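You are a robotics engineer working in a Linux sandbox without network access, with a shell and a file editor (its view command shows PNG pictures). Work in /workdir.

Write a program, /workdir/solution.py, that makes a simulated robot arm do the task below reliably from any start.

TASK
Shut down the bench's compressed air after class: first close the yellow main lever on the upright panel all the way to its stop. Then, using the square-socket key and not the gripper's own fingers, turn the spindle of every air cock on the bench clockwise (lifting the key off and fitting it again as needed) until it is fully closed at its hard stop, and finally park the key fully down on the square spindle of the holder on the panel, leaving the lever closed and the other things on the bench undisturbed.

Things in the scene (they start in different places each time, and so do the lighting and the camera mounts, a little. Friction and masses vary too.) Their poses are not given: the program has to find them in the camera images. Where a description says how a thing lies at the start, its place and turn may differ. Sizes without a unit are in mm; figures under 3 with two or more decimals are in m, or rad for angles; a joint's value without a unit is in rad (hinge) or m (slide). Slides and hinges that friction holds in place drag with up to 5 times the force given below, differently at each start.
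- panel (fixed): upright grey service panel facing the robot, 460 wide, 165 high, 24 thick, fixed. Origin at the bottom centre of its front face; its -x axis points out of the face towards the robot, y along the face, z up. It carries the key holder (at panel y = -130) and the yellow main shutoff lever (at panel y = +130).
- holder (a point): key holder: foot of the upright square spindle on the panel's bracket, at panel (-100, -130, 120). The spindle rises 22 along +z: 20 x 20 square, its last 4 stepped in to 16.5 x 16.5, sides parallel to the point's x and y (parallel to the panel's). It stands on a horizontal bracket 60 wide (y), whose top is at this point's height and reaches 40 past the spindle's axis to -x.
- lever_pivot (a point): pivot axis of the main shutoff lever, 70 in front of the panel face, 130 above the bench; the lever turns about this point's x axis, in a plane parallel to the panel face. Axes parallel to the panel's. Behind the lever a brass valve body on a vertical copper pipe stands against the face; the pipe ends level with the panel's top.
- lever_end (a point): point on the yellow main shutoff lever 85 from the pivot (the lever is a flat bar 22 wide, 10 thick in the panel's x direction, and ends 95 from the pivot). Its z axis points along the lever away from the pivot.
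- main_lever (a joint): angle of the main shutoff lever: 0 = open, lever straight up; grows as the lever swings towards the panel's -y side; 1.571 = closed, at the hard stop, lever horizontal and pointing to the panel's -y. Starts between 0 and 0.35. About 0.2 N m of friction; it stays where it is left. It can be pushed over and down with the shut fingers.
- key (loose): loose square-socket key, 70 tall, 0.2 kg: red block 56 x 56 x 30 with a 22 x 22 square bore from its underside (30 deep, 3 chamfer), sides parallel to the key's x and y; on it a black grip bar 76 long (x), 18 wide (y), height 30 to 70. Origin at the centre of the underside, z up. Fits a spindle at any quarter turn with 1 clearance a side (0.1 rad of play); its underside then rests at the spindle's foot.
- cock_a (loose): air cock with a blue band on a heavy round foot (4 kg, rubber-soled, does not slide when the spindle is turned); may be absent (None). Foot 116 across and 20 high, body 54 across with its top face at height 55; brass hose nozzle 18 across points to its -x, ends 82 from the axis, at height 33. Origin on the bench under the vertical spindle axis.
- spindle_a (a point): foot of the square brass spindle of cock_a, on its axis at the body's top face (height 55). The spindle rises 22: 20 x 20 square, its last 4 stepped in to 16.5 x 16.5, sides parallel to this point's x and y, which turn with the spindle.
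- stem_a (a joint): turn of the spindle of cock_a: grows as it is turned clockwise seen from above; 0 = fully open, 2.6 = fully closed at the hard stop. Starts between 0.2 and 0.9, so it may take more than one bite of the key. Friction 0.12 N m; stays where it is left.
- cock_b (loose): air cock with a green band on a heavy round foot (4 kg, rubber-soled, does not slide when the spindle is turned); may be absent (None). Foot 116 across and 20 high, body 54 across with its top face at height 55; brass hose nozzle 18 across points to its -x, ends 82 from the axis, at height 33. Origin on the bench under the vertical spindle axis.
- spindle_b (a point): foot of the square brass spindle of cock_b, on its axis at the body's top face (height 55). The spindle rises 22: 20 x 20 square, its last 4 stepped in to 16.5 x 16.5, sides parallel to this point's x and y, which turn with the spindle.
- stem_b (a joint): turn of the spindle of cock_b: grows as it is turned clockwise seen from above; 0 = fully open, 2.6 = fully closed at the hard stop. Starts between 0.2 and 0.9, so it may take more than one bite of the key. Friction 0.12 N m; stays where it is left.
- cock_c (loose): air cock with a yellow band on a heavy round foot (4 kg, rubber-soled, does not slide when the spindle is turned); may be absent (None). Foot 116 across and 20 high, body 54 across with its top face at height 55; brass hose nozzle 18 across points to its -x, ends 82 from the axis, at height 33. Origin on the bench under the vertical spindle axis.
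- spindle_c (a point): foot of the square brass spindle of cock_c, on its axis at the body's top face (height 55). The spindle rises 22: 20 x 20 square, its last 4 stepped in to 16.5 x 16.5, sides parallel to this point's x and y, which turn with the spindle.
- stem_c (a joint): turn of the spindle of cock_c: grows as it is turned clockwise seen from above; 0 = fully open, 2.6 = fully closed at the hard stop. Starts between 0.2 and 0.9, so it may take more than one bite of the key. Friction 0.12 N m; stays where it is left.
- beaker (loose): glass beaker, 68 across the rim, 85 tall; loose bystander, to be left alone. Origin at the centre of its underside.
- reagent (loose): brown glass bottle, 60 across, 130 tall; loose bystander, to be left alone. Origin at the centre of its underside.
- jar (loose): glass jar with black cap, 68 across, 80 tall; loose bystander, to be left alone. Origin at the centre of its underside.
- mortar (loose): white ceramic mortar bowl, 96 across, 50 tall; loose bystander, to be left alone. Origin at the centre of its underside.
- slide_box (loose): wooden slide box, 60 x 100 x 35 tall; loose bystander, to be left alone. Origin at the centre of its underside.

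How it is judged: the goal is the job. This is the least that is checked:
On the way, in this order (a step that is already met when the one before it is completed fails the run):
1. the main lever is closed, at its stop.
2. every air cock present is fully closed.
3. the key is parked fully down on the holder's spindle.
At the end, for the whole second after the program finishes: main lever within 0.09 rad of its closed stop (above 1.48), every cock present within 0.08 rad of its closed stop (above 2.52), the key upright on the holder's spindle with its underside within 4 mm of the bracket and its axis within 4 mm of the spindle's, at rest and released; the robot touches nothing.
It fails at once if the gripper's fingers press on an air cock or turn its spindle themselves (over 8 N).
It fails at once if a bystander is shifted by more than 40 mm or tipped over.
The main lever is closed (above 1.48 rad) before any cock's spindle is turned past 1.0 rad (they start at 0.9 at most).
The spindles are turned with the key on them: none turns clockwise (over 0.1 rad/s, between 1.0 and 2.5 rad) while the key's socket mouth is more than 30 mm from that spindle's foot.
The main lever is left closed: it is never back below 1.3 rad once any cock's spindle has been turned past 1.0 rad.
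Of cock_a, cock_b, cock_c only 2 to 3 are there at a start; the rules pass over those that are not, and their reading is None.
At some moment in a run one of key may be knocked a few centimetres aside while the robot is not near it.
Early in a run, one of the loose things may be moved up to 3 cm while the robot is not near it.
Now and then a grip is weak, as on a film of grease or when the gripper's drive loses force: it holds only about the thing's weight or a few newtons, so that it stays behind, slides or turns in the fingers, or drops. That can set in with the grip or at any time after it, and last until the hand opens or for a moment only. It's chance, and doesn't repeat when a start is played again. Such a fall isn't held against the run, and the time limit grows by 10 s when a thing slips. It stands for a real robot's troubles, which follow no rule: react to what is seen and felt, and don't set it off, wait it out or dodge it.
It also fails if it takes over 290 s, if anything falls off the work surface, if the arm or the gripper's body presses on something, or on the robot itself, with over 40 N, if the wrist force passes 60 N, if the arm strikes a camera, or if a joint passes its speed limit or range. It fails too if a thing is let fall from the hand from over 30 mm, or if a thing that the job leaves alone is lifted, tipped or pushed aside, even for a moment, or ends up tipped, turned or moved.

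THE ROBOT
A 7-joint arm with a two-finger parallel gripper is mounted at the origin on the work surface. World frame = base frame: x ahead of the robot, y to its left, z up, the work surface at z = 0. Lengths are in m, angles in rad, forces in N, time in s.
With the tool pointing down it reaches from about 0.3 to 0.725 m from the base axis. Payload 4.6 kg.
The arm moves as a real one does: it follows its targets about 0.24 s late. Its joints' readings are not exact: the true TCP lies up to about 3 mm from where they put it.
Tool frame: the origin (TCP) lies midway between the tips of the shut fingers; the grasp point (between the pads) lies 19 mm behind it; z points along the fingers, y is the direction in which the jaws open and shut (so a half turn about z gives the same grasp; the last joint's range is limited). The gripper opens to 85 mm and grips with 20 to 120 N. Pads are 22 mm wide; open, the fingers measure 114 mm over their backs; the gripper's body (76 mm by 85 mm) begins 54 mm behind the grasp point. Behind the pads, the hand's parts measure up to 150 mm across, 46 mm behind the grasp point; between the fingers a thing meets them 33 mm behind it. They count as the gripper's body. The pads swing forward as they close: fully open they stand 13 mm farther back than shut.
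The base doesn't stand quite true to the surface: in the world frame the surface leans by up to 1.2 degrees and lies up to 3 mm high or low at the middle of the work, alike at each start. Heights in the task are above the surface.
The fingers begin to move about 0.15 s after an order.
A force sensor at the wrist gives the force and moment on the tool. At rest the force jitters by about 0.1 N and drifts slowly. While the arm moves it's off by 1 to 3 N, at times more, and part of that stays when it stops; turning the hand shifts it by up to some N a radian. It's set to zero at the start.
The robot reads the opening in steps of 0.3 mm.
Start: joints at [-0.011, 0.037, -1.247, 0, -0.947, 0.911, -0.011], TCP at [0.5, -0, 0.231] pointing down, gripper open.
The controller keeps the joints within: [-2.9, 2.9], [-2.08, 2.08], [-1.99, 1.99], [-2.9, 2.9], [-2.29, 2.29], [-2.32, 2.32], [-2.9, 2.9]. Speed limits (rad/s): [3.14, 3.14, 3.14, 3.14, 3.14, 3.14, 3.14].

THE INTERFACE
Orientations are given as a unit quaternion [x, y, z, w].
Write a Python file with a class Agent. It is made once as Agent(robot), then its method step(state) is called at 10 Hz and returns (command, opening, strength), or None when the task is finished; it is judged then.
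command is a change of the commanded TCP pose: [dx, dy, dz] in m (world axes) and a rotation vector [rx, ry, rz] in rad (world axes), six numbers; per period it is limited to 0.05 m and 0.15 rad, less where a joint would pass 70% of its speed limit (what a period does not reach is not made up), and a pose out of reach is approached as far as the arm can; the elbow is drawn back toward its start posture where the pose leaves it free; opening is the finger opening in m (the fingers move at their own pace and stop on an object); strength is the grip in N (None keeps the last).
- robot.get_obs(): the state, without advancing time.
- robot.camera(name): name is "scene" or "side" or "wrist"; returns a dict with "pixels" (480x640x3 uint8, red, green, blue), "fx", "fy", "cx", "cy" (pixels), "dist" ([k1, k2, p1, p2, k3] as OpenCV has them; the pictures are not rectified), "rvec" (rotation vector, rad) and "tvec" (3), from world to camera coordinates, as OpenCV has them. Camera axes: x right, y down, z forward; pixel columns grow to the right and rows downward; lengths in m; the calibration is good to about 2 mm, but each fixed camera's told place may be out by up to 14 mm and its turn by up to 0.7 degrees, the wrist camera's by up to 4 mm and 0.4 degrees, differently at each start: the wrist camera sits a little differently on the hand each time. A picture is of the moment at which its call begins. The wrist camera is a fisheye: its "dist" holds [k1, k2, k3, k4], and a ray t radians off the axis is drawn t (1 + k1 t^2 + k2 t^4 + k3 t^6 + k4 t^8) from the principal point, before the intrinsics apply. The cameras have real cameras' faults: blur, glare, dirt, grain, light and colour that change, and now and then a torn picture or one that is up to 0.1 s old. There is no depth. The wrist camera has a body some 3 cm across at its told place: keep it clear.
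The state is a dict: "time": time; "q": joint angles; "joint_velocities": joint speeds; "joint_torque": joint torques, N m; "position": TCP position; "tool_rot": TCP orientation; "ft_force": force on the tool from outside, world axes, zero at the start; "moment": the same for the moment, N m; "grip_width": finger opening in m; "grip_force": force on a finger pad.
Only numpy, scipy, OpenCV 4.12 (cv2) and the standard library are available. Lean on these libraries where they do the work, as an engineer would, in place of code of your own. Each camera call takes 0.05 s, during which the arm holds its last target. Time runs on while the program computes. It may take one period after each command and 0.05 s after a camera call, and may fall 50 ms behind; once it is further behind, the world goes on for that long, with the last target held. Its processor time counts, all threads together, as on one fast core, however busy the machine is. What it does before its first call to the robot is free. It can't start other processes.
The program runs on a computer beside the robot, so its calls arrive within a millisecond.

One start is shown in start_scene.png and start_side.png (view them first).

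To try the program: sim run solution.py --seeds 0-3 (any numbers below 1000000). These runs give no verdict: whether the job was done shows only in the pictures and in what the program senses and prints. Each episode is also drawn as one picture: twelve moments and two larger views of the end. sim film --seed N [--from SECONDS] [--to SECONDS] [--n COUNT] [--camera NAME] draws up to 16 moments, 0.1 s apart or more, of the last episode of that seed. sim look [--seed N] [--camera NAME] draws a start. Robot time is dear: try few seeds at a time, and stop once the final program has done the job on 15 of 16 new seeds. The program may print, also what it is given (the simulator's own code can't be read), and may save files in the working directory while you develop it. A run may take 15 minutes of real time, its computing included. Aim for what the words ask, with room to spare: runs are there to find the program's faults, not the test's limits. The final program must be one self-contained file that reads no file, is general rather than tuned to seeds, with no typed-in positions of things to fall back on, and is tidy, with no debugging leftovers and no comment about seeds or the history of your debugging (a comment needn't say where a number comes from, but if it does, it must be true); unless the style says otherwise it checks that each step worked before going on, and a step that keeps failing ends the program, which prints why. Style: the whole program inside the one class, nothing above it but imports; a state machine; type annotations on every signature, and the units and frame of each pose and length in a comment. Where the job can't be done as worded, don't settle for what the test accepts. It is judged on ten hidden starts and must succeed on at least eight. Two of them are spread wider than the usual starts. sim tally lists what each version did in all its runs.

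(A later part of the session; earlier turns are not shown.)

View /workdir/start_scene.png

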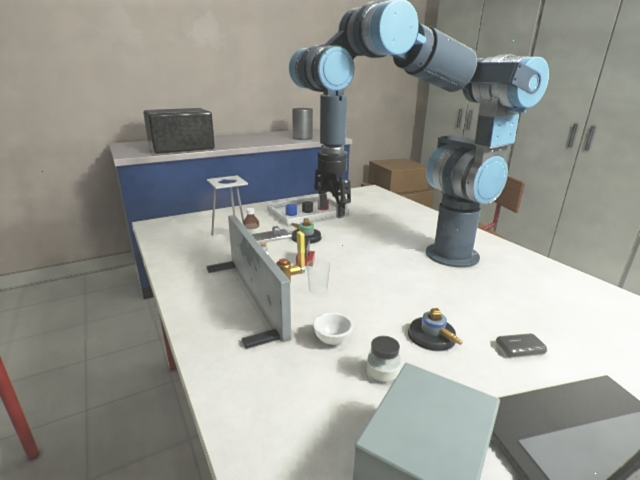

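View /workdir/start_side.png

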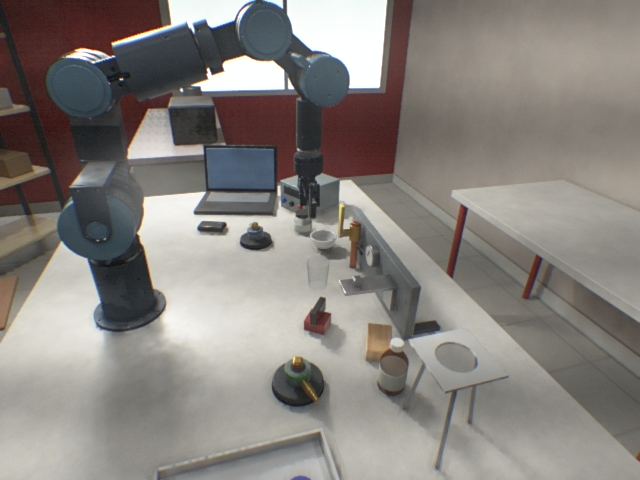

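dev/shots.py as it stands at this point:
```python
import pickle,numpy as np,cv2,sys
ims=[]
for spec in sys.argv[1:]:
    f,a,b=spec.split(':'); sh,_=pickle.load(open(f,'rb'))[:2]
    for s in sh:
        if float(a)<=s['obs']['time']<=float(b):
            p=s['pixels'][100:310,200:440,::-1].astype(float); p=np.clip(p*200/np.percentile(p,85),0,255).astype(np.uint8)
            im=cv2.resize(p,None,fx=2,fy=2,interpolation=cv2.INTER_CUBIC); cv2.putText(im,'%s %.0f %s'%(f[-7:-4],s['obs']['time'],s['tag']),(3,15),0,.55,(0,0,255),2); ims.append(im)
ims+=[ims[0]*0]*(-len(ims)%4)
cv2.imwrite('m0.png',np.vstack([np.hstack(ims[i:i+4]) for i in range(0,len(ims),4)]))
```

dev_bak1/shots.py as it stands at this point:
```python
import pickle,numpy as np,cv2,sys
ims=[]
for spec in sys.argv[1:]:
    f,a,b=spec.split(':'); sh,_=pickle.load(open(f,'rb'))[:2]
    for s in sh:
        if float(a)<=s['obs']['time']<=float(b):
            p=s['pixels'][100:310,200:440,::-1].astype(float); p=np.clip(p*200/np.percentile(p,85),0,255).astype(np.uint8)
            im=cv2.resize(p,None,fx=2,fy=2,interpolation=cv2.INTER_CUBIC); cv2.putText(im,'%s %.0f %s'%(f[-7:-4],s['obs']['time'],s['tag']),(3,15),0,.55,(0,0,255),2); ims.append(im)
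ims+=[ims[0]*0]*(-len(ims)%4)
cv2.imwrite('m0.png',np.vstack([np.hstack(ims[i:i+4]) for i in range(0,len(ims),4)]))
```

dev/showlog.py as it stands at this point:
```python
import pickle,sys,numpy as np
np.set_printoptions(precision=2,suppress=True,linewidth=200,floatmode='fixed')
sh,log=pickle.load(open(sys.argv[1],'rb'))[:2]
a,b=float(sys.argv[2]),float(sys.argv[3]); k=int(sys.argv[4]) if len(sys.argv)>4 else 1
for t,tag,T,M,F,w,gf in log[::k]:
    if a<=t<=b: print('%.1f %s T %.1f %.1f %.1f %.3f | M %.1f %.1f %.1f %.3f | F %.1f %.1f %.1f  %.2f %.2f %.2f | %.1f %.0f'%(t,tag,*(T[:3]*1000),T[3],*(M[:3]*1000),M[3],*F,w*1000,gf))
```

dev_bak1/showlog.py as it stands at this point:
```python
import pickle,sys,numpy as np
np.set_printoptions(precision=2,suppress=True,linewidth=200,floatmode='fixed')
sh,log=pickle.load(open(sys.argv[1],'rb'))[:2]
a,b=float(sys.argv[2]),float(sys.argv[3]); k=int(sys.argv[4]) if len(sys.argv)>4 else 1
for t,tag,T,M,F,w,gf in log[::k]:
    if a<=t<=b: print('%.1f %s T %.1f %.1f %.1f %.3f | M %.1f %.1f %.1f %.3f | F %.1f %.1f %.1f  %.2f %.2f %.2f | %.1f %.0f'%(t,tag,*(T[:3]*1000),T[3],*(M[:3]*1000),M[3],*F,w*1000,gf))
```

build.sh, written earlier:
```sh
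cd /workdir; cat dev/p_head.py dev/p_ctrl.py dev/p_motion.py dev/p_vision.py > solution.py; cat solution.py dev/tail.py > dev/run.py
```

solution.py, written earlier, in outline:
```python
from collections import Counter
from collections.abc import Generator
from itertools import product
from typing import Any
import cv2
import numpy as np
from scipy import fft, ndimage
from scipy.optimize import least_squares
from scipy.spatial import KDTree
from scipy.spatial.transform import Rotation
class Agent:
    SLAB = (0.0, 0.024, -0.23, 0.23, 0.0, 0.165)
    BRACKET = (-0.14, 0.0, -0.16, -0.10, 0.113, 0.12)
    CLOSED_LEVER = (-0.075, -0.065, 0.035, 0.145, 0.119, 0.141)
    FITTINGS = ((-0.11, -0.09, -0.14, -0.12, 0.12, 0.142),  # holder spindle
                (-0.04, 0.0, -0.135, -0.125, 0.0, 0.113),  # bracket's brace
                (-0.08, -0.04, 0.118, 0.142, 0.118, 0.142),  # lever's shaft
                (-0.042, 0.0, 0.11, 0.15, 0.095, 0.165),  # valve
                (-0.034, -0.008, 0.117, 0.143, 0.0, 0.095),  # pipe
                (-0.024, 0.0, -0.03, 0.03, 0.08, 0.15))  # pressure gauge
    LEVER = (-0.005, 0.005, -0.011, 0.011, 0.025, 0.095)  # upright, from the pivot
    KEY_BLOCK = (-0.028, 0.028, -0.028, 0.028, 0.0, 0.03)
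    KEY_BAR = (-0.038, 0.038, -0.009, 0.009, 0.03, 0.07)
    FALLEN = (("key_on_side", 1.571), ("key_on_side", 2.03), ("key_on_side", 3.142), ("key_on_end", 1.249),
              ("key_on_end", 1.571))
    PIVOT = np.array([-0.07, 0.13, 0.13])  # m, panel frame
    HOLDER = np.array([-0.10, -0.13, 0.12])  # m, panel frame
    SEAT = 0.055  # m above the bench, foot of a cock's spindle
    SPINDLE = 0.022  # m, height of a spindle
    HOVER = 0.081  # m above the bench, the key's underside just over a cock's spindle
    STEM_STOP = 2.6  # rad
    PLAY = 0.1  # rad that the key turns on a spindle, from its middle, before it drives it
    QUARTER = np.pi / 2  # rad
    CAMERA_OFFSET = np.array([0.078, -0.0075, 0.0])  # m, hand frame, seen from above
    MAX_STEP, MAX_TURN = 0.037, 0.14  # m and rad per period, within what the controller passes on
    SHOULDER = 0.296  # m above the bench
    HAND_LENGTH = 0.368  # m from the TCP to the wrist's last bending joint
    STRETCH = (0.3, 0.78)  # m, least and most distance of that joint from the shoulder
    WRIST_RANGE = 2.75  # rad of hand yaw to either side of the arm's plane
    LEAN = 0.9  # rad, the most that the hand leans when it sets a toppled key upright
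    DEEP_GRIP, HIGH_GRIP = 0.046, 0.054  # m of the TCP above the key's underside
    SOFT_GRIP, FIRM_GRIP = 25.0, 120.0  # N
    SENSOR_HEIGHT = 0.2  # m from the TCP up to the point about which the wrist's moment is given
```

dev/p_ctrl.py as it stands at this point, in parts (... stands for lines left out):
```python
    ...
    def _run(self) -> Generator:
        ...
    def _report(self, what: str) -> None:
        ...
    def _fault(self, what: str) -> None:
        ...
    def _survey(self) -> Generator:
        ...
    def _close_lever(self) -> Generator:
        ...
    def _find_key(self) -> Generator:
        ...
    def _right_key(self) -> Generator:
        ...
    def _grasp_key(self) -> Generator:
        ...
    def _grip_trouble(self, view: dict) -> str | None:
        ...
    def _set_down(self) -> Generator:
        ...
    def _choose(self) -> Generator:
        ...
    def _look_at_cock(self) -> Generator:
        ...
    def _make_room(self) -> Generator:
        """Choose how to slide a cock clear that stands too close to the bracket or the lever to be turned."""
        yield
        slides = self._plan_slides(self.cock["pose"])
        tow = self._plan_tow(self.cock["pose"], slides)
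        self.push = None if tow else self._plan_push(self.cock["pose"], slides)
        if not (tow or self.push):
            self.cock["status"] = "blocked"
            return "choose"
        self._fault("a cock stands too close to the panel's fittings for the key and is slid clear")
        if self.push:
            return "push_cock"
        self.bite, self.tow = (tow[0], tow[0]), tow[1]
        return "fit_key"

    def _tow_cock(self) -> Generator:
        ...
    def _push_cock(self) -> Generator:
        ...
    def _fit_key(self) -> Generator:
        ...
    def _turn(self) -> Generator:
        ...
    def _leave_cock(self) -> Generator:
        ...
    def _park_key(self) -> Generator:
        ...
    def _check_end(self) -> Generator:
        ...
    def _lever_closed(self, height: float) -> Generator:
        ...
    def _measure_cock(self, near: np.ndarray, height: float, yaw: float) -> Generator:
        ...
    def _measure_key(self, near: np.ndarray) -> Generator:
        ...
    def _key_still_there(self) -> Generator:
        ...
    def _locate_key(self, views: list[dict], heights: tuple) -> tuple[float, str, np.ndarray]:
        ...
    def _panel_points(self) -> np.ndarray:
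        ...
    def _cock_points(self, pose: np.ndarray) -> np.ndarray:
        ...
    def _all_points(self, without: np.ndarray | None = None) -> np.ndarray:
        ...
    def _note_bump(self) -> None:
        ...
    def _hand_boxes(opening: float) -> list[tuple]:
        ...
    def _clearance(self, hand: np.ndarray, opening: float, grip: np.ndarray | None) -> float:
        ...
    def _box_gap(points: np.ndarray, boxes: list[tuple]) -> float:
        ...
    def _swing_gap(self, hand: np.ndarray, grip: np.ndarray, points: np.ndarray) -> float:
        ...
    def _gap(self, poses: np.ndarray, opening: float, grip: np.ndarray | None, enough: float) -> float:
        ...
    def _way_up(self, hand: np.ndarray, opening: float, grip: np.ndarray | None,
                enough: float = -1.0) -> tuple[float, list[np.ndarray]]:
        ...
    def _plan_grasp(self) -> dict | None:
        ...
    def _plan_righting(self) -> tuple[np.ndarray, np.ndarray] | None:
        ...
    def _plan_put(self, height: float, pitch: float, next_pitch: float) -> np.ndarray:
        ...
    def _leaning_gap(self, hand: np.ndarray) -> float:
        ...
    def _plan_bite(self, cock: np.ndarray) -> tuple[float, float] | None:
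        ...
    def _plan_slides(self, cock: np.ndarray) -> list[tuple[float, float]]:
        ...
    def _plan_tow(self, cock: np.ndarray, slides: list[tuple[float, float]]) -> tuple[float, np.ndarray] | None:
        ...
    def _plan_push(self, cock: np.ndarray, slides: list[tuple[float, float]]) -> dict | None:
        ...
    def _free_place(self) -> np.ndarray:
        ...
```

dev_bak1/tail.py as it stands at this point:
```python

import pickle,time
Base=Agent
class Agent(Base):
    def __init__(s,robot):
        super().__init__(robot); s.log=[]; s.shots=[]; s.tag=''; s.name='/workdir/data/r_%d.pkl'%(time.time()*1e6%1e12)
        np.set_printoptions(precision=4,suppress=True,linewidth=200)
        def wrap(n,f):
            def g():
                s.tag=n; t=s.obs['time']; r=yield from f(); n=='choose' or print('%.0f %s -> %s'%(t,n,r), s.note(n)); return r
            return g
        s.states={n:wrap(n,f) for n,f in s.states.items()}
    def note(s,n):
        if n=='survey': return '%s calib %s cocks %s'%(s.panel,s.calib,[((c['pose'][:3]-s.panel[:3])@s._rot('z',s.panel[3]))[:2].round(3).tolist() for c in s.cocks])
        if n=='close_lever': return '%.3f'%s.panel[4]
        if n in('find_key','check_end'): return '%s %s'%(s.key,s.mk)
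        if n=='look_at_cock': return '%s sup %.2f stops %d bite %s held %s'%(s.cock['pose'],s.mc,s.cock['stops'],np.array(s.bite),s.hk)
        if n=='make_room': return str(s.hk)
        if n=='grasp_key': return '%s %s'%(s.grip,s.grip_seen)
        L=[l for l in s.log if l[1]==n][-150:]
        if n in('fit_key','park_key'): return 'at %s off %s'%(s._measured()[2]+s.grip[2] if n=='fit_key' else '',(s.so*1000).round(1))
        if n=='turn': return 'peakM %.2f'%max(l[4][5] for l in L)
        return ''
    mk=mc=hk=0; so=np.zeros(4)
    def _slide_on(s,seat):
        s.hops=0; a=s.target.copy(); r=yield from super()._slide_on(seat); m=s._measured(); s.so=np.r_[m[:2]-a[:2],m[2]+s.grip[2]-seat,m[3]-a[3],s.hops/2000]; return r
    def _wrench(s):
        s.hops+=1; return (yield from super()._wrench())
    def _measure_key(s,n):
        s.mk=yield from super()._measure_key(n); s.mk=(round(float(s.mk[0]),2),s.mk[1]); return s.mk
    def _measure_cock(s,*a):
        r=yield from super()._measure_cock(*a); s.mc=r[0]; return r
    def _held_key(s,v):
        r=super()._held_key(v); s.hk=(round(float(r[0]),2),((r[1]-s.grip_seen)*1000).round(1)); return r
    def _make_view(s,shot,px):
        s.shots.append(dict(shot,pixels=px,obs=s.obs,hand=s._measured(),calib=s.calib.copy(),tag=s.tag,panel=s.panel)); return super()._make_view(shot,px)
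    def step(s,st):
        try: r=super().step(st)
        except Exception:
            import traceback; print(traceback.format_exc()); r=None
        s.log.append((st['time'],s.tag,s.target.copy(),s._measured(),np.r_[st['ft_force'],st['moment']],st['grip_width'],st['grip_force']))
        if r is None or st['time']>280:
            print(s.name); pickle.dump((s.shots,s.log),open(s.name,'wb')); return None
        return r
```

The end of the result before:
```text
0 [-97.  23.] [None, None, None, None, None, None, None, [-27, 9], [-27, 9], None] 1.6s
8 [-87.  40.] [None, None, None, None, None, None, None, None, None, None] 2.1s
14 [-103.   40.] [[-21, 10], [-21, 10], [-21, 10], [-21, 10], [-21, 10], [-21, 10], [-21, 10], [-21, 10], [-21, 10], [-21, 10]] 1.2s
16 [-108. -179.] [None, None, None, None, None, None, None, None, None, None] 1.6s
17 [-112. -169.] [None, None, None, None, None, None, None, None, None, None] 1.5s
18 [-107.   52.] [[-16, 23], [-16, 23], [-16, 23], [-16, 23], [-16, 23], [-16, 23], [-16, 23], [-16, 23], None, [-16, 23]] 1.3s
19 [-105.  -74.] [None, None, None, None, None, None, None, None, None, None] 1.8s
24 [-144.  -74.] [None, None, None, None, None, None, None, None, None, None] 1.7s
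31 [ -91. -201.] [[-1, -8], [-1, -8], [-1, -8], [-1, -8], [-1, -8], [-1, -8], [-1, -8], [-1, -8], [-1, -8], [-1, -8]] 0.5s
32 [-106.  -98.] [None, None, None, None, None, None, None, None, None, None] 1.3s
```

```bash
cd /workdir && python3 - <<'E'
def sub(f,a,b,n=1):
    s=open(f).read(); assert s.count(a)>=1,(f,a); open(f,'w').write(s.replace(a,b) if n==0 else s.replace(a,b,n))
c='dev/p_ctrl.py'
sub(c,'''        tow = self._plan_tow(self.cock["pose"], slides)
        self.push = None if tow else self._plan_push(self.cock["pose"], slides)
''','''        self.push = self._plan_push(self.cock["pose"], slides)
        tow = None if self.push else self._plan_tow(self.cock["pose"], slides)
''')
sub('dev/tail.py',"if n=='make_room': return str(s.hk)","if n=='push_cock': return str(s.hk)\n        if n=='make_room': return str(s.tow)")
sub('dev/tail.py','''    def _wrench(s):''','''    def _note_bump(s):
        print('bump',s.bump); super()._note_bump()
    def _wrench(s):''')
E
sh dev/build.sh; sim run dev/run.py --seeds 206,213,214,217 > out.txt; cut -c1-250 out.txt | grep -v -E "turn ->|fit_key -> turn|drawn"; sim tally | tail -1
```

```text
seed 206: ran (134.57 s, 6.38 s of it while the program computed)
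  peaks (forces smoothed over 0.04 s; joint_speed as a share of its limit): {'wrist_N': 38.37, 'joint_speed': 0.49}
  printed:
    0 survey -> close_lever [ 0.6692 -0.0122  0.     -0.0507  0.3072] calib [ 0.0016 -0.0015 -0.0011 -0.0003 -0.0029  0.0003 -0.0051  0.0019  0.0006] cocks [[-0.097, 0.023], [-0.252, -0.155]]
    29 s: lever closed: stop felt, seen at 1.55 rad; 2 cocks to close
    14 close_lever -> find_key 1.548
    29 find_key -> grasp_key [ 0.5438 -0.214   0.      2.2156  0.    ] (0.92, 'key', array([ 0.5438, -0.214 ,  0.    ,  2.2156,  0.    ]))
    skew {'plain': False, 'opening': np.float64(0.03783433976820774), 'grip': array([ 0.   ,  0.   , -0.054]), 'way_in': [array([ 0.5438, -0.214 ,  0.225 , -1.226 ,  0.    ,  0.    ]), array([ 0.5438, -0.214 ,  0.076 , -1.226 ,  0.    ,  0.    ]), ar
    33 grasp_key -> set_down [ 0.     0.    -0.054] [-0.0005  0.0006 -0.0562  0.0141]
    48 set_down -> find_key 
    57 find_key -> grasp_key [0.4005 0.0541 0.     1.8022 0.    ] (0.95, 'key', array([0.4005, 0.0541, 0.    , 1.8022, 0.    ]))
    68 grasp_key -> choose [ 0.     0.    -0.054] [ 0.0008  0.0005 -0.0581  0.0053]
    80 look_at_cock -> make_room [0.5739 0.0152 0.     5.58   0.5253] sup 0.90 stops 0 bite None held (0.78, array([ -0.4,   0. ,   0.7, -16. ]))
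    84 make_room -> choose None
    88 look_at_cock -> fit_key [ 0.4099 -0.1541  0.      5.06    0.7398] sup 0.90 stops 0 bite [ 1.1786 -1.0816] held (0.83, array([  0.4,   0.1,  -1.2, -33. ]))
    112 s: cock closed: stop felt 1 time(s), stem seen at 2.60 rad
    111 look_at_cock -> choose [ 0.4098 -0.154   0.      5.04    2.6012] sup 0.93 stops 1 bite [ 1.1786 -1.0816] held (0.81, array([-0.2,  0.2, -0.2,  3.7]))
    112 park_key -> check_end at  off [-0.9 -0.6  0.  -0.1  1. ]
    133 s: key parked: seen 1.1 mm from the holder's foot; lever seen at 1.55 rad
    133 s: gave up in state check_end: the cock at [0.574 0.015] m is still open: it stands so close to the panel's fittings that the key cannot turn it
    /workdir/data/r_223481927457.pkl
seed 213: ran (137.67 s, 2.77 s of it while the program computed)
  peaks (forces smoothed over 0.04 s; joint_speed as a share of its limit): {'wrist_N': 21.08, 'joint_speed': 0.49}
  printed:
    0 survey -> close_lever [ 0.7185  0.0937  0.     -0.0578  0.2661] calib [ 0.0039  0.0015 -0.0017  0.0032 -0.0082  0.0083 -0.0041  0.002   0.0021] cocks [[-0.256, -0.255], [-0.314, -0.424], [-0.211, 0.251]]
    29 s: lever closed: stop felt, seen at 1.50 rad; 3 cocks to close
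    14 close_lever -> find_key 1.503
    29 find_key -> grasp_key [0.5293 0.1415 0.     1.0317 0.    ] (0.9, 'key', array([0.5293, 0.1415, 0.    , 1.0317, 0.    ]))
    32 grasp_key -> choose [ 0.     0.    -0.046] [-0.0018  0.0008 -0.0479 -0.0202]
    45 look_at_cock -> fit_key [0.5231 0.3563 0.     0.92   0.8674] sup 0.88 stops 0 bite [ 1.6234 -0.5092] held (0.89, array([ 0.6,  0.1, -1.7,  0.5]))
    67 s: cock closed: stop felt 1 time(s), stem seen at 2.60 rad
    65 look_at_cock -> choose [0.5229 0.3566 0.     0.9    2.6008] sup 0.90 stops 1 bite [ 1.6234 -0.5092] held (0.88, array([-0.8, -0. , -1.9, 37.2]))
    67 look_at_cock -> fit_key [ 0.4488 -0.146   0.      0.58    0.3762] sup 0.93 stops 0 bite [ 0.2038 -2.42  ] held (0.89, array([-0.4, -0.1,  0.8, 32.6]))
    92 s: cock closed: stop felt 1 time(s), stem seen at 2.60 rad
    90 look_at_cock -> choose [ 0.4489 -0.1461  0.      0.56    2.605 ] sup 0.93 stops 1 bite [ 0.2038 -2.42  ] held (0.9, array([-0.2, -0. , -2.4, 26.3]))
    92 look_at_cock -> fit_key [ 0.3806 -0.311   0.      3.9     0.87  ] sup 0.89 stops 0 bite [-0.1116 -2.2416] held (0.86, array([-0. , -0.1, -1.3, 23.4]))
    115 s: cock closed: stop felt 1 time(s), stem seen at 2.59 rad
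    114 look_at_cock -> choose [ 0.3806 -0.311   0.      3.9     2.5891] sup 0.92 stops 1 bite [-0.1116 -2.2416] held (0.91, array([ 0.1, -0.1, -1.7, 25.9]))
    116 park_key -> check_end at  off [-0.  -0.6  0.  -0.2  0. ]
    136 s: key parked: seen 1.0 mm from the holder's foot; lever seen at 1.48 rad
    130 check_end -> done [ 0.6132 -0.0316  0.12   -1.6286  0.    ] (0.8, 'key', array([ 0.6131, -0.0307,  0.12  ,  1.5144,  0.    ]))
    /workdir/data/r_223481710527.pkl
seed 214: ran (208.76 s, 5.31 s of it while the program computed)
  peaks (forces smoothed over 0.04 s; joint_speed as a share of its limit): {'wrist_N': 37.18, 'joint_speed': 0.5}
  printed:
    0 survey -> close_lever [0.6933 0.0053 0.     0.069  0.014 ] calib [ 0.0028 -0.0015 -0.0008 -0.0033 -0.0014  0.008  -0.008  -0.0031  0.0003] cocks [[-0.281, -0.093], [-0.292, -0.327], [-0.212, 0.246]]
    31 s: lever closed: stop felt, seen at 1.53 rad; 3 cocks to close
    18 close_lever -> find_key 1.526
    31 find_key -> grasp_key [0.5603 0.0944 0.     1.7918 0.    ] (0.85, 'key', array([0.5603, 0.0944, 0.    , 1.7918, 0.    ]))
    skew {'plain': False, 'opening': np.float64(0.06095825088830435), 'grip': array([ 0.   ,  0.   , -0.046]), 'way_in': [array([ 0.5502,  0.1049,  0.225 , -0.7998, -0.4   ,  0.    ]), array([ 0.5502,  0.1049,  0.0804, -0.7998, -0.4   ,  0.    ]), ar
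    bump [0.57   0.1303 0.079 ]
    49 s: the way to the key was not free
    37 grasp_key -> find_key [0. 0. 0.] [0. 0. 0. 0.]
    49 find_key -> grasp_key [0.5603 0.0945 0.     1.791  0.    ] (0.84, 'key', array([0.5603, 0.0945, 0.    , 1.791 , 0.    ]))
    skew {'plain': False, 'opening': np.float64(0.0790597836766127), 'grip': array([ 0.   ,  0.   , -0.046]), 'way_in': [array([ 0.5466,  0.0736,  0.225 ,  0.991 , -0.6   ,  0.    ]), array([ 0.5466,  0.0736,  0.0826,  0.991 , -0.6   ,  0.    ]), arr
    56 grasp_key -> set_down [ 0.     0.    -0.046] [-0.0009  0.0011 -0.0474  0.0147]
    75 set_down -> find_key 
    84 find_key -> grasp_key [0.3354 0.0833 0.     1.9698 0.    ] (0.9, 'key', array([0.3354, 0.0833, 0.    , 1.9698, 0.    ]))
    95 grasp_key -> choose [ 0.     0.    -0.046] [ 0.0004  0.0004 -0.0487  0.01  ]
    108 look_at_cock -> fit_key [0.4649 0.2362 0.     3.1    0.7085] sup 0.90 stops 0 bite [2.3915 0.1   ] held (0.79, array([ -0.8,   0.1,  -0.1, -24.1]))
    135 s: cock closed: stop felt 1 time(s), stem seen at 2.57 rad
    133 look_at_cock -> choose [0.4648 0.2364 0.     3.1    2.5724] sup 0.88 stops 1 bite [2.3915 0.1   ] held (0.76, array([-0.9, -0.2, -2. ,  3.4]))
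    135 look_at_cock -> fit_key [ 0.4191 -0.1069  0.      2.72    0.5095] sup 0.92 stops 0 bite [ 0.6397 -1.8508] held (0.77, array([-1.5, -0. ,  0.6,  4.8]))
    160 s: cock closed: stop felt 1 time(s), stem seen at 2.60 rad
    159 look_at_cock -> choose [ 0.419  -0.1069  0.      2.74    2.6039] sup 0.89 stops 1 bite [ 0.6397 -1.8508] held (0.85, array([ -0.4,   0.2,   0.5, -25.8]))
    160 look_at_cock -> fit_key [ 0.4244 -0.3415  0.      2.42    0.328 ] sup 0.94 stops 0 bite [ 0.5212 -2.1508] held (0.76, array([  1.1,   0.2,  -1.4, -52. ]))
    187 s: cock closed: stop felt 1 time(s), stem seen at 2.61 rad
    186 look_at_cock -> choose [ 0.4243 -0.3419  0.      2.44    2.6108] sup 0.94 stops 1 bite [ 0.5212 -2.1508] held (0.8, array([-0.7,  0.2,  0.6,  9.9]))
    187 park_key -> check_end at  off [ 0.3 -0.1  0.  -0.2  0. ]
    207 s: key parked: seen 1.2 mm from the holder's foot; lever seen at 1.55 rad
    201 check_end -> done [ 0.6033 -0.133   0.12   -1.5018  0.    ] (0.82, 'key', array([ 0.604 , -0.1339,  0.12  ,  1.6444,  0.    ]))
    /workdir/data/r_223481794669.pkl
seed 217: stopped at 85.13 s: the force at the wrist passed 60 N (85.13 s, 3.22 s of it while the program computed)
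  peaks (forces smoothed over 0.04 s; joint_speed as a share of its limit): {'wrist_N': 60.88, 'joint_speed': 0.49}
  printed:
    0 survey -> close_lever [ 0.6651 -0.0728  0.      0.0062  0.1175] calib [ 0.0034  0.0005 -0.001  -0.0043 -0.0046  0.0042 -0.0028  0.006   0.0011] cocks [[-0.133, 0.054], [-0.11, 0.299]]
    29 s: lever closed: stop felt, seen at 1.54 rad; 2 cocks to close
    14 close_lever -> find_key 1.535
    29 find_key -> grasp_key [0.5298 0.421  0.     2.8636 0.    ] (0.86, 'key', array([0.5298, 0.421 , 0.    , 2.8636, 0.    ]))
    bump None
    40 s: the key has moved
    33 grasp_key -> find_key [0. 0. 0.] [0. 0. 0. 0.]
    40 find_key -> grasp_key [0.5372 0.4924 0.     2.8661 0.    ] (0.7, 'key', array([0.5372, 0.4924, 0.    , 2.8661, 0.    ]))
    bump [0.559  0.535  0.1162]
    53 s: the way to the key was not free
    46 grasp_key -> find_key [0. 0. 0.] [0. 0. 0. 0.]
    53 find_key -> grasp_key [0.5369 0.4925 0.     2.861  0.    ] (0.74, 'key', array([0.5369, 0.4925, 0.    , 2.861 , 0.    ]))
    skew {'plain': False, 'opening': np.float64(0.030000000000000096), 'grip': array([ 0.025,  0.   , -0.046]), 'way_in': [array([ 0.5066,  0.5012,  0.225 , -0.2805, -0.2   ,  0.    ]), array([ 0.5066,  0.5012,  0.0782, -0.2805, -0.2   ,  0.    ]), a
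    62 grasp_key -> set_down [ 0.025  0.    -0.046] [ 0.0258  0.0003 -0.0502  0.0091]
4 run
The program as it stands hasn't run.
```

```bash
cd /workdir && sim tally | tail -3; sim film --seed 217 --from 78 --to 85.1 --n 12 --camera wrist; python3 - <<'E'
import pickle,numpy as np,glob,os,sys
sys.path.insert(0,'.')
from solution import Agent
# lever angle implied by the fingertip at the felt stop
for f in sorted(glob.glob('data/r_*.pkl'),key=os.path.getmtime)[-14:]:
    sh,log=pickle.load(open(f,'rb')); L=[l for l in log if l[1]=='close_lever' and l[0]<40]; i=np.argmax([np.linalg.norm(l[4][:3]) for l in L]); S=[s for s in sh if s['tag']=='find_key'][0]
    A=Agent(None); A.panel=S['panel']; an=np.arange(1.2,1.8,.002); z=np.array([A._lever_pose(a)[2] for a in an]); print(f[-10:],'felt %.3f seen %.3f'%(an[np.argmin(abs(z-L[i][3][2]))],A.panel[4]))
E
```

```text
version 21, dev/stop.py: 1 runs, on seeds 206; peak wrist force 25 N, highest fall 0 mm, largest shift of a thing to be left alone 0 mm
version 22, dev/run.py: 4 runs, on seeds 206,213-214,217; peak wrist force 61 N, highest fall 0 mm, largest shift of a thing to be left alone 20 mm
The program as it stands hasn't run.
picture: /workdir/pics/part_77_217.png
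833170.pkl felt 1.550 seen 1.557
055890.pkl felt 1.562 seen 1.532
889233.pkl felt 1.530 seen 1.545
996830.pkl felt 1.534 seen 1.562
791404.pkl felt 1.528 seen 1.545
784369.pkl felt 1.556 seen 1.560
750918.pkl felt 1.530 seen 1.535
487286.pkl felt 1.528 seen 1.507
210748.pkl felt 1.546 seen 1.525
221794.pkl felt 1.544 seen 1.535
701147.pkl felt 1.544 seen 1.553
710527.pkl felt 1.566 seen 1.476
927457.pkl felt 1.544 seen 1.553
794669.pkl felt 1.546 seen 1.548
```

View /workdir/pics/part_77_217.png

```bash
cd /workdir && sim film --seed 217 --from 70 --to 85.1 --n 12 --camera scene; python3 dev/shots.py data/r_223481927457.pkl:29:33 data/r_223481927457.pkl:80:84 data/r_223481927457.pkl:131:134 data/r_223481794669.pkl:31:37  data/r_223481794669.pkl:50:57 data/r_223481794669.pkl:84:90 data/r_223481794669.pkl:206:209
```

View /workdir/m0.png

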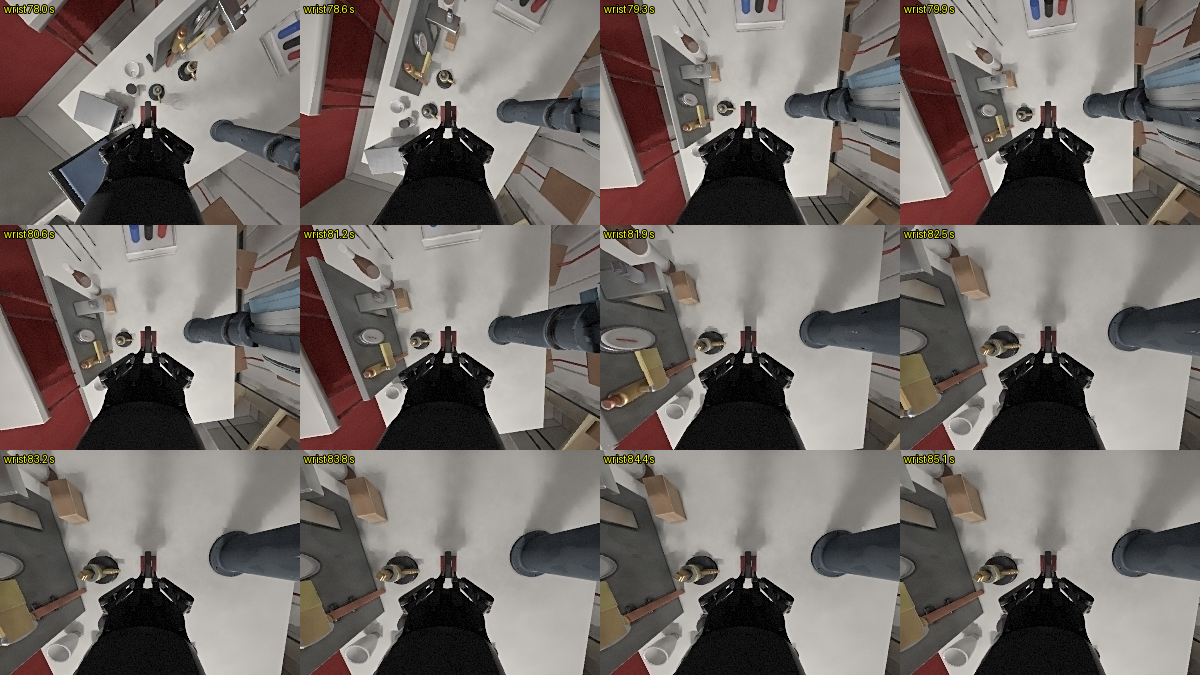

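```text
picture: /workdir/pics/part_78_217.png
```

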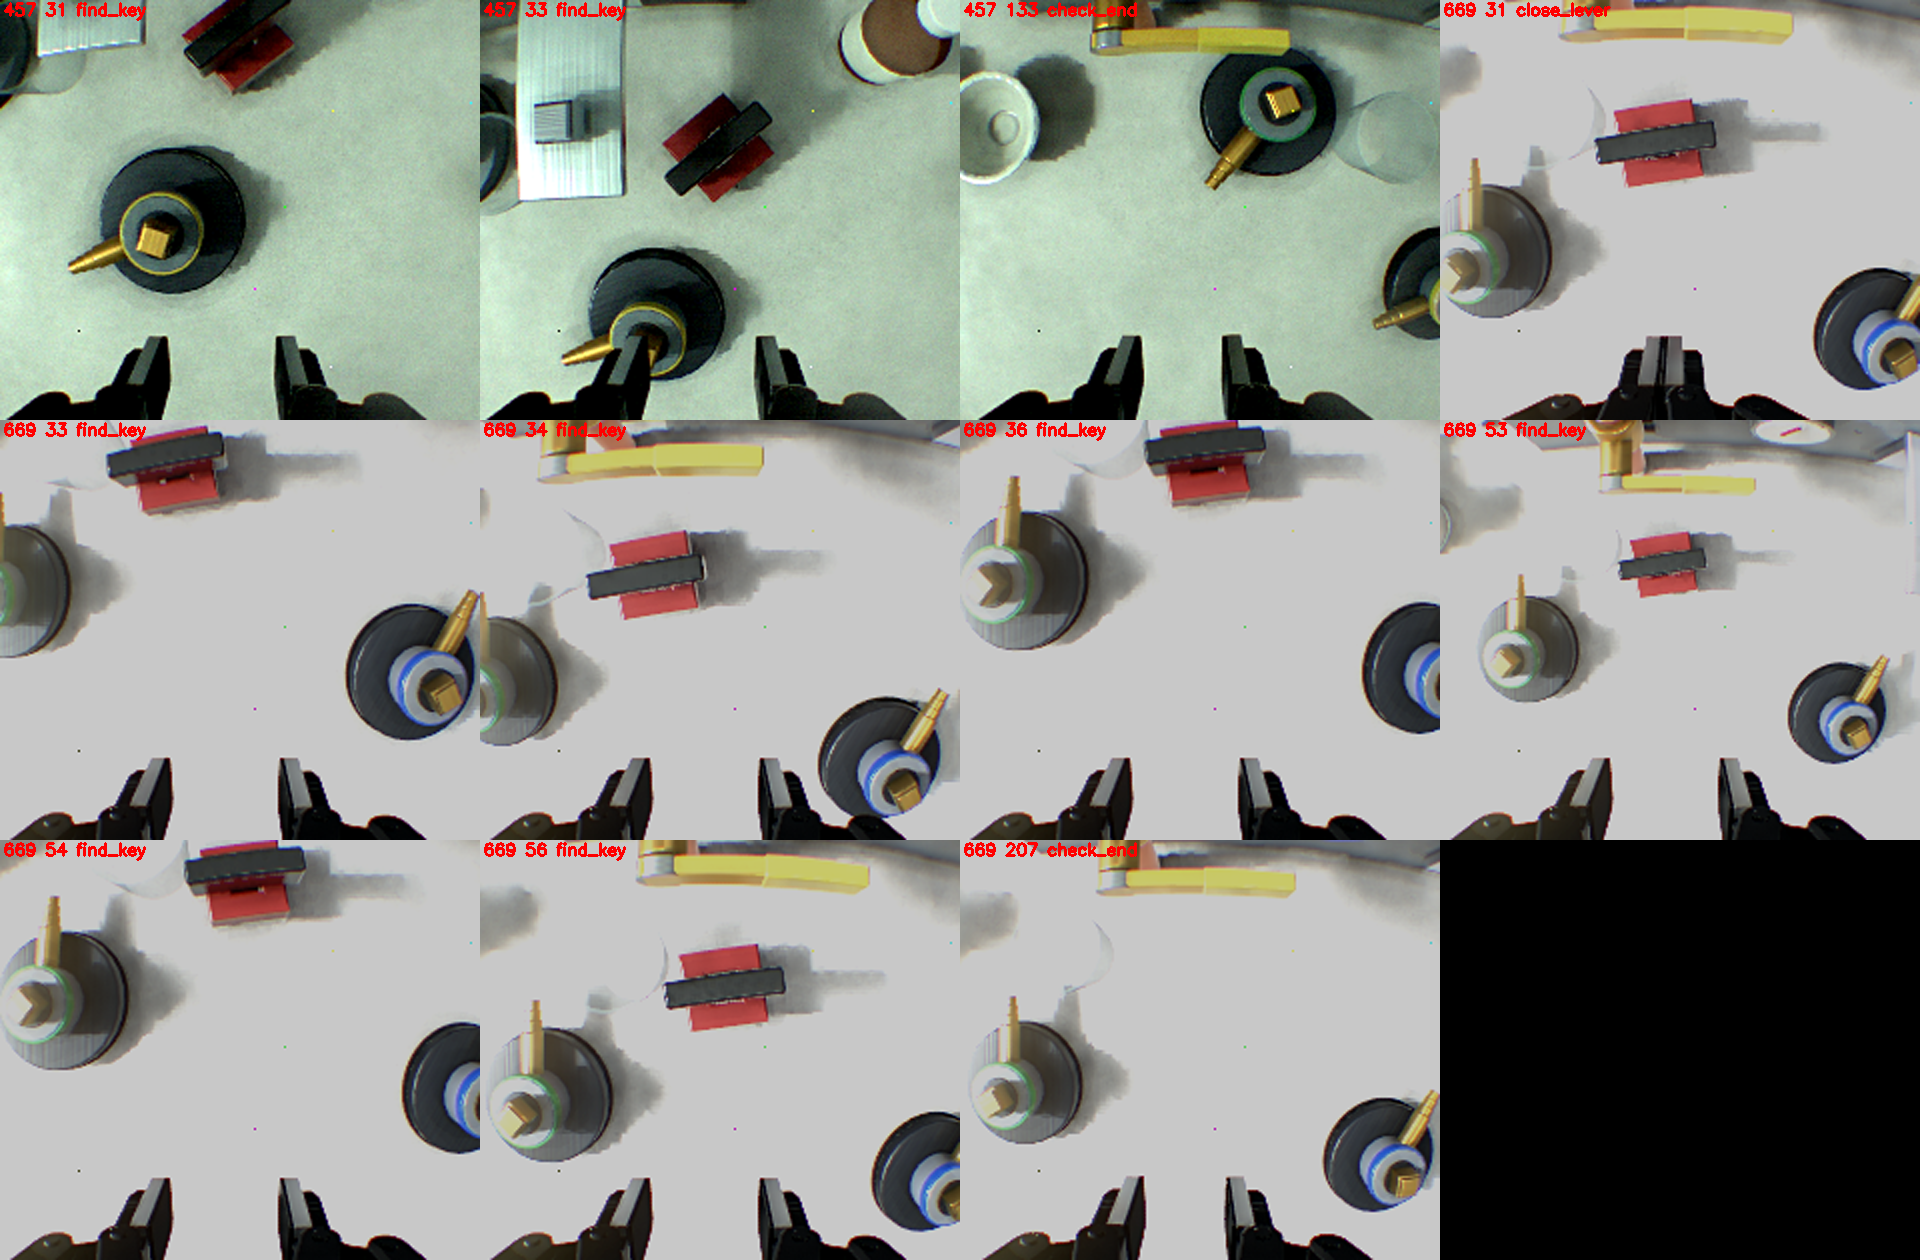

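View /workdir/pics/part_78_217.png

```bash
cd /workdir && sim film --seed 217 --from 83.6 --to 85.1 --n 4 --camera side; python3 dev/showlog.py data/r_223481794669.pkl 62 72 3
```

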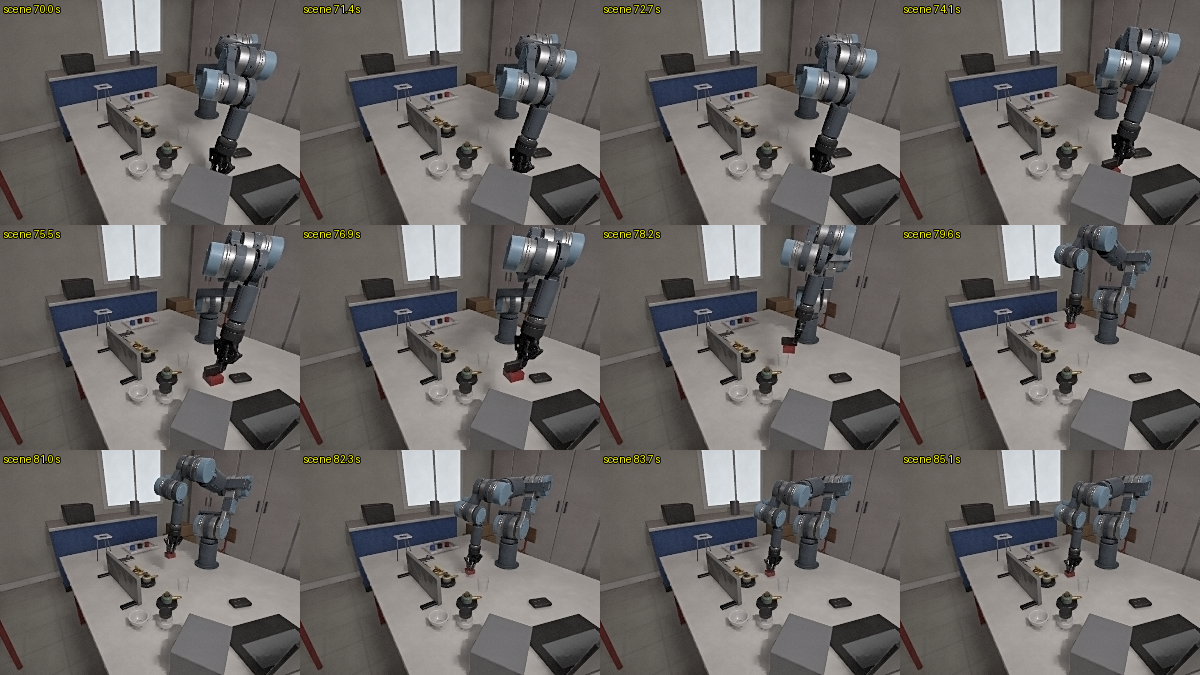

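```text
picture: /workdir/pics/part_79_217.png
62.1 grasp_key T 546.6 73.6 164.6 0.991 | M 546.7 73.3 186.7 0.990 | F 0.6 -1.5 -1.1  -0.34 0.19 -0.01 | 79.2 0
62.4 grasp_key T 546.6 73.6 143.0 0.991 | M 546.7 73.4 166.5 0.991 | F 0.5 -1.1 -0.8  -0.35 0.21 -0.01 | 79.2 0
62.7 grasp_key T 546.6 73.6 122.4 0.991 | M 546.7 73.6 145.2 0.991 | F 0.0 -1.2 -0.8  -0.35 0.21 -0.01 | 79.2 0
63.0 grasp_key T 546.6 73.6 104.7 0.991 | M 546.7 73.6 124.6 0.991 | F 0.8 -1.5 -0.9  -0.37 0.20 -0.02 | 79.2 0
63.3 grasp_key T 546.6 73.6 91.5 0.991 | M 546.7 73.6 106.7 0.991 | F 0.1 -1.4 -0.4  -0.34 0.20 -0.02 | 79.2 0
63.6 grasp_key T 546.6 73.6 84.1 0.991 | M 546.6 73.6 93.1 0.991 | F 0.2 -1.1 -0.9  -0.35 0.19 0.00 | 79.2 0
63.9 grasp_key T 546.6 73.6 82.6 0.991 | M 546.6 73.6 85.1 0.991 | F 0.7 -1.1 -0.6  -0.35 0.20 -0.02 | 79.2 0
64.2 grasp_key T 546.6 73.6 82.6 0.991 | M 546.6 73.6 82.9 0.991 | F 1.0 -1.1 -0.7  -0.35 0.19 -0.03 | 79.2 0
64.5 grasp_key T 546.6 73.6 82.6 0.991 | M 546.6 73.6 82.6 0.991 | F 1.1 -1.2 -0.6  -0.34 0.17 -0.00 | 79.2 0
64.9 grasp_key T 547.6 75.1 79.9 0.991 | M 546.6 73.6 82.5 0.991 | F 0.9 -1.2 -0.5  -0.35 0.20 -0.00 | 79.2 0
65.2 grasp_key T 550.4 79.4 72.5 0.991 | M 547.6 75.1 79.9 0.991 | F 0.5 -1.0 -1.1  -0.35 0.21 -0.01 | 79.2 0
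65.5 grasp_key T 554.1 85.0 62.6 0.991 | M 550.2 79.1 73.0 0.991 | F 0.9 -1.5 -1.0  -0.37 0.22 -0.01 | 79.2 0
65.8 grasp_key T 557.6 90.3 53.3 0.991 | M 553.8 84.5 63.6 0.991 | F 0.6 -1.4 -0.8  -0.38 0.19 -0.01 | 79.2 0
66.1 grasp_key T 559.8 93.8 47.2 0.991 | M 557.2 89.8 54.3 0.991 | F 0.6 -1.4 -0.8  -0.34 0.20 -0.02 | 79.2 0
66.4 grasp_key T 560.3 94.5 46.0 0.991 | M 559.5 93.3 48.1 0.991 | F 0.6 -1.5 -0.6  -0.36 0.20 -0.01 | 79.2 0
66.7 grasp_key T 560.3 94.5 46.0 0.991 | M 560.2 94.4 46.2 0.991 | F 0.7 -1.0 -0.9  -0.35 0.20 -0.01 | 79.2 0
67.0 grasp_key T 560.3 94.5 46.0 0.991 | M 560.3 94.5 46.0 0.991 | F 0.7 -1.0 -0.8  -0.35 0.19 -0.01 | 79.2 0
67.3 grasp_key T 560.3 94.5 46.0 0.991 | M 560.4 94.4 46.0 0.991 | F 1.0 -1.8 -0.0  -0.41 0.08 -0.09 | 59.3 0
67.6 grasp_key T 560.2 94.4 47.0 0.991 | M 560.5 94.5 46.1 0.991 | F -0.5 -2.0 4.6  -0.11 -0.02 0.03 | 17.6 30
67.9 grasp_key T 560.2 94.4 49.0 0.991 | M 560.6 94.5 46.3 0.990 | F 0.9 -1.4 -2.7  -0.57 0.32 -0.02 | 17.6 29
68.2 grasp_key T 560.2 94.4 49.0 0.991 | M 560.2 94.6 48.4 0.991 | F 0.7 -1.2 -2.6  -0.54 0.33 -0.00 | 17.6 29
68.5 grasp_key T 560.2 94.4 49.0 0.991 | M 560.3 94.6 48.9 0.991 | F 0.7 -1.2 -2.6  -0.54 0.34 -0.02 | 17.6 29
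69.0 grasp_key T 560.2 94.4 52.0 0.991 | M 560.3 94.6 49.0 0.991 | F 0.6 -1.2 -2.6  -0.57 0.33 -0.01 | 17.6 29
69.3 grasp_key T 560.2 94.4 52.0 0.991 | M 560.3 94.5 51.4 0.991 | F 0.8 -1.1 -2.5  -0.56 0.34 -0.01 | 17.6 29
69.6 grasp_key T 560.5 90.3 52.0 0.991 | M 560.3 94.5 52.0 0.991 | F 0.6 -1.2 -2.6  -0.55 0.33 -0.01 | 17.6 29
69.9 grasp_key T 561.1 82.5 52.0 0.991 | M 560.7 90.3 52.3 0.991 | F 0.6 -0.9 -2.4  -0.54 0.34 -0.02 | 17.6 29
70.2 grasp_key T 561.1 82.5 52.0 0.991 | M 560.9 83.3 51.9 0.991 | F 0.8 -1.1 -2.7  -0.56 0.32 -0.02 | 17.6 29
70.5 grasp_key T 561.1 82.5 52.0 0.991 | M 561.1 82.5 52.0 0.991 | F 0.7 -1.2 -2.8  -0.54 0.34 -0.01 | 17.6 29
70.8 grasp_key T 561.1 82.5 54.8 0.991 | M 561.0 82.5 52.0 0.991 | F 0.7 -1.4 -2.9  -0.55 0.32 -0.02 | 17.6 29
71.1 grasp_key T 561.1 82.5 63.0 0.991 | M 561.2 82.9 54.8 0.990 | F 0.7 -1.1 -2.9  -0.55 0.33 -0.02 | 17.6 29
71.4 grasp_key T 561.1 82.5 76.1 0.991 | M 561.1 82.6 62.5 0.991 | F 0.7 -0.9 -2.9  -0.58 0.35 0.00 | 17.6 29
71.7 grasp_key T 561.1 82.5 93.1 0.991 | M 561.2 82.5 75.0 0.991 | F 0.8 -1.5 -2.5  -0.56 0.34 -0.02 | 17.6 29
72.0 grasp_key T 561.1 82.5 113.2 0.991 | M 561.2 82.5 91.7 0.991 | F 0.5 -1.2 -3.2  -0.55 0.33 0.01 | 17.6 29
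```

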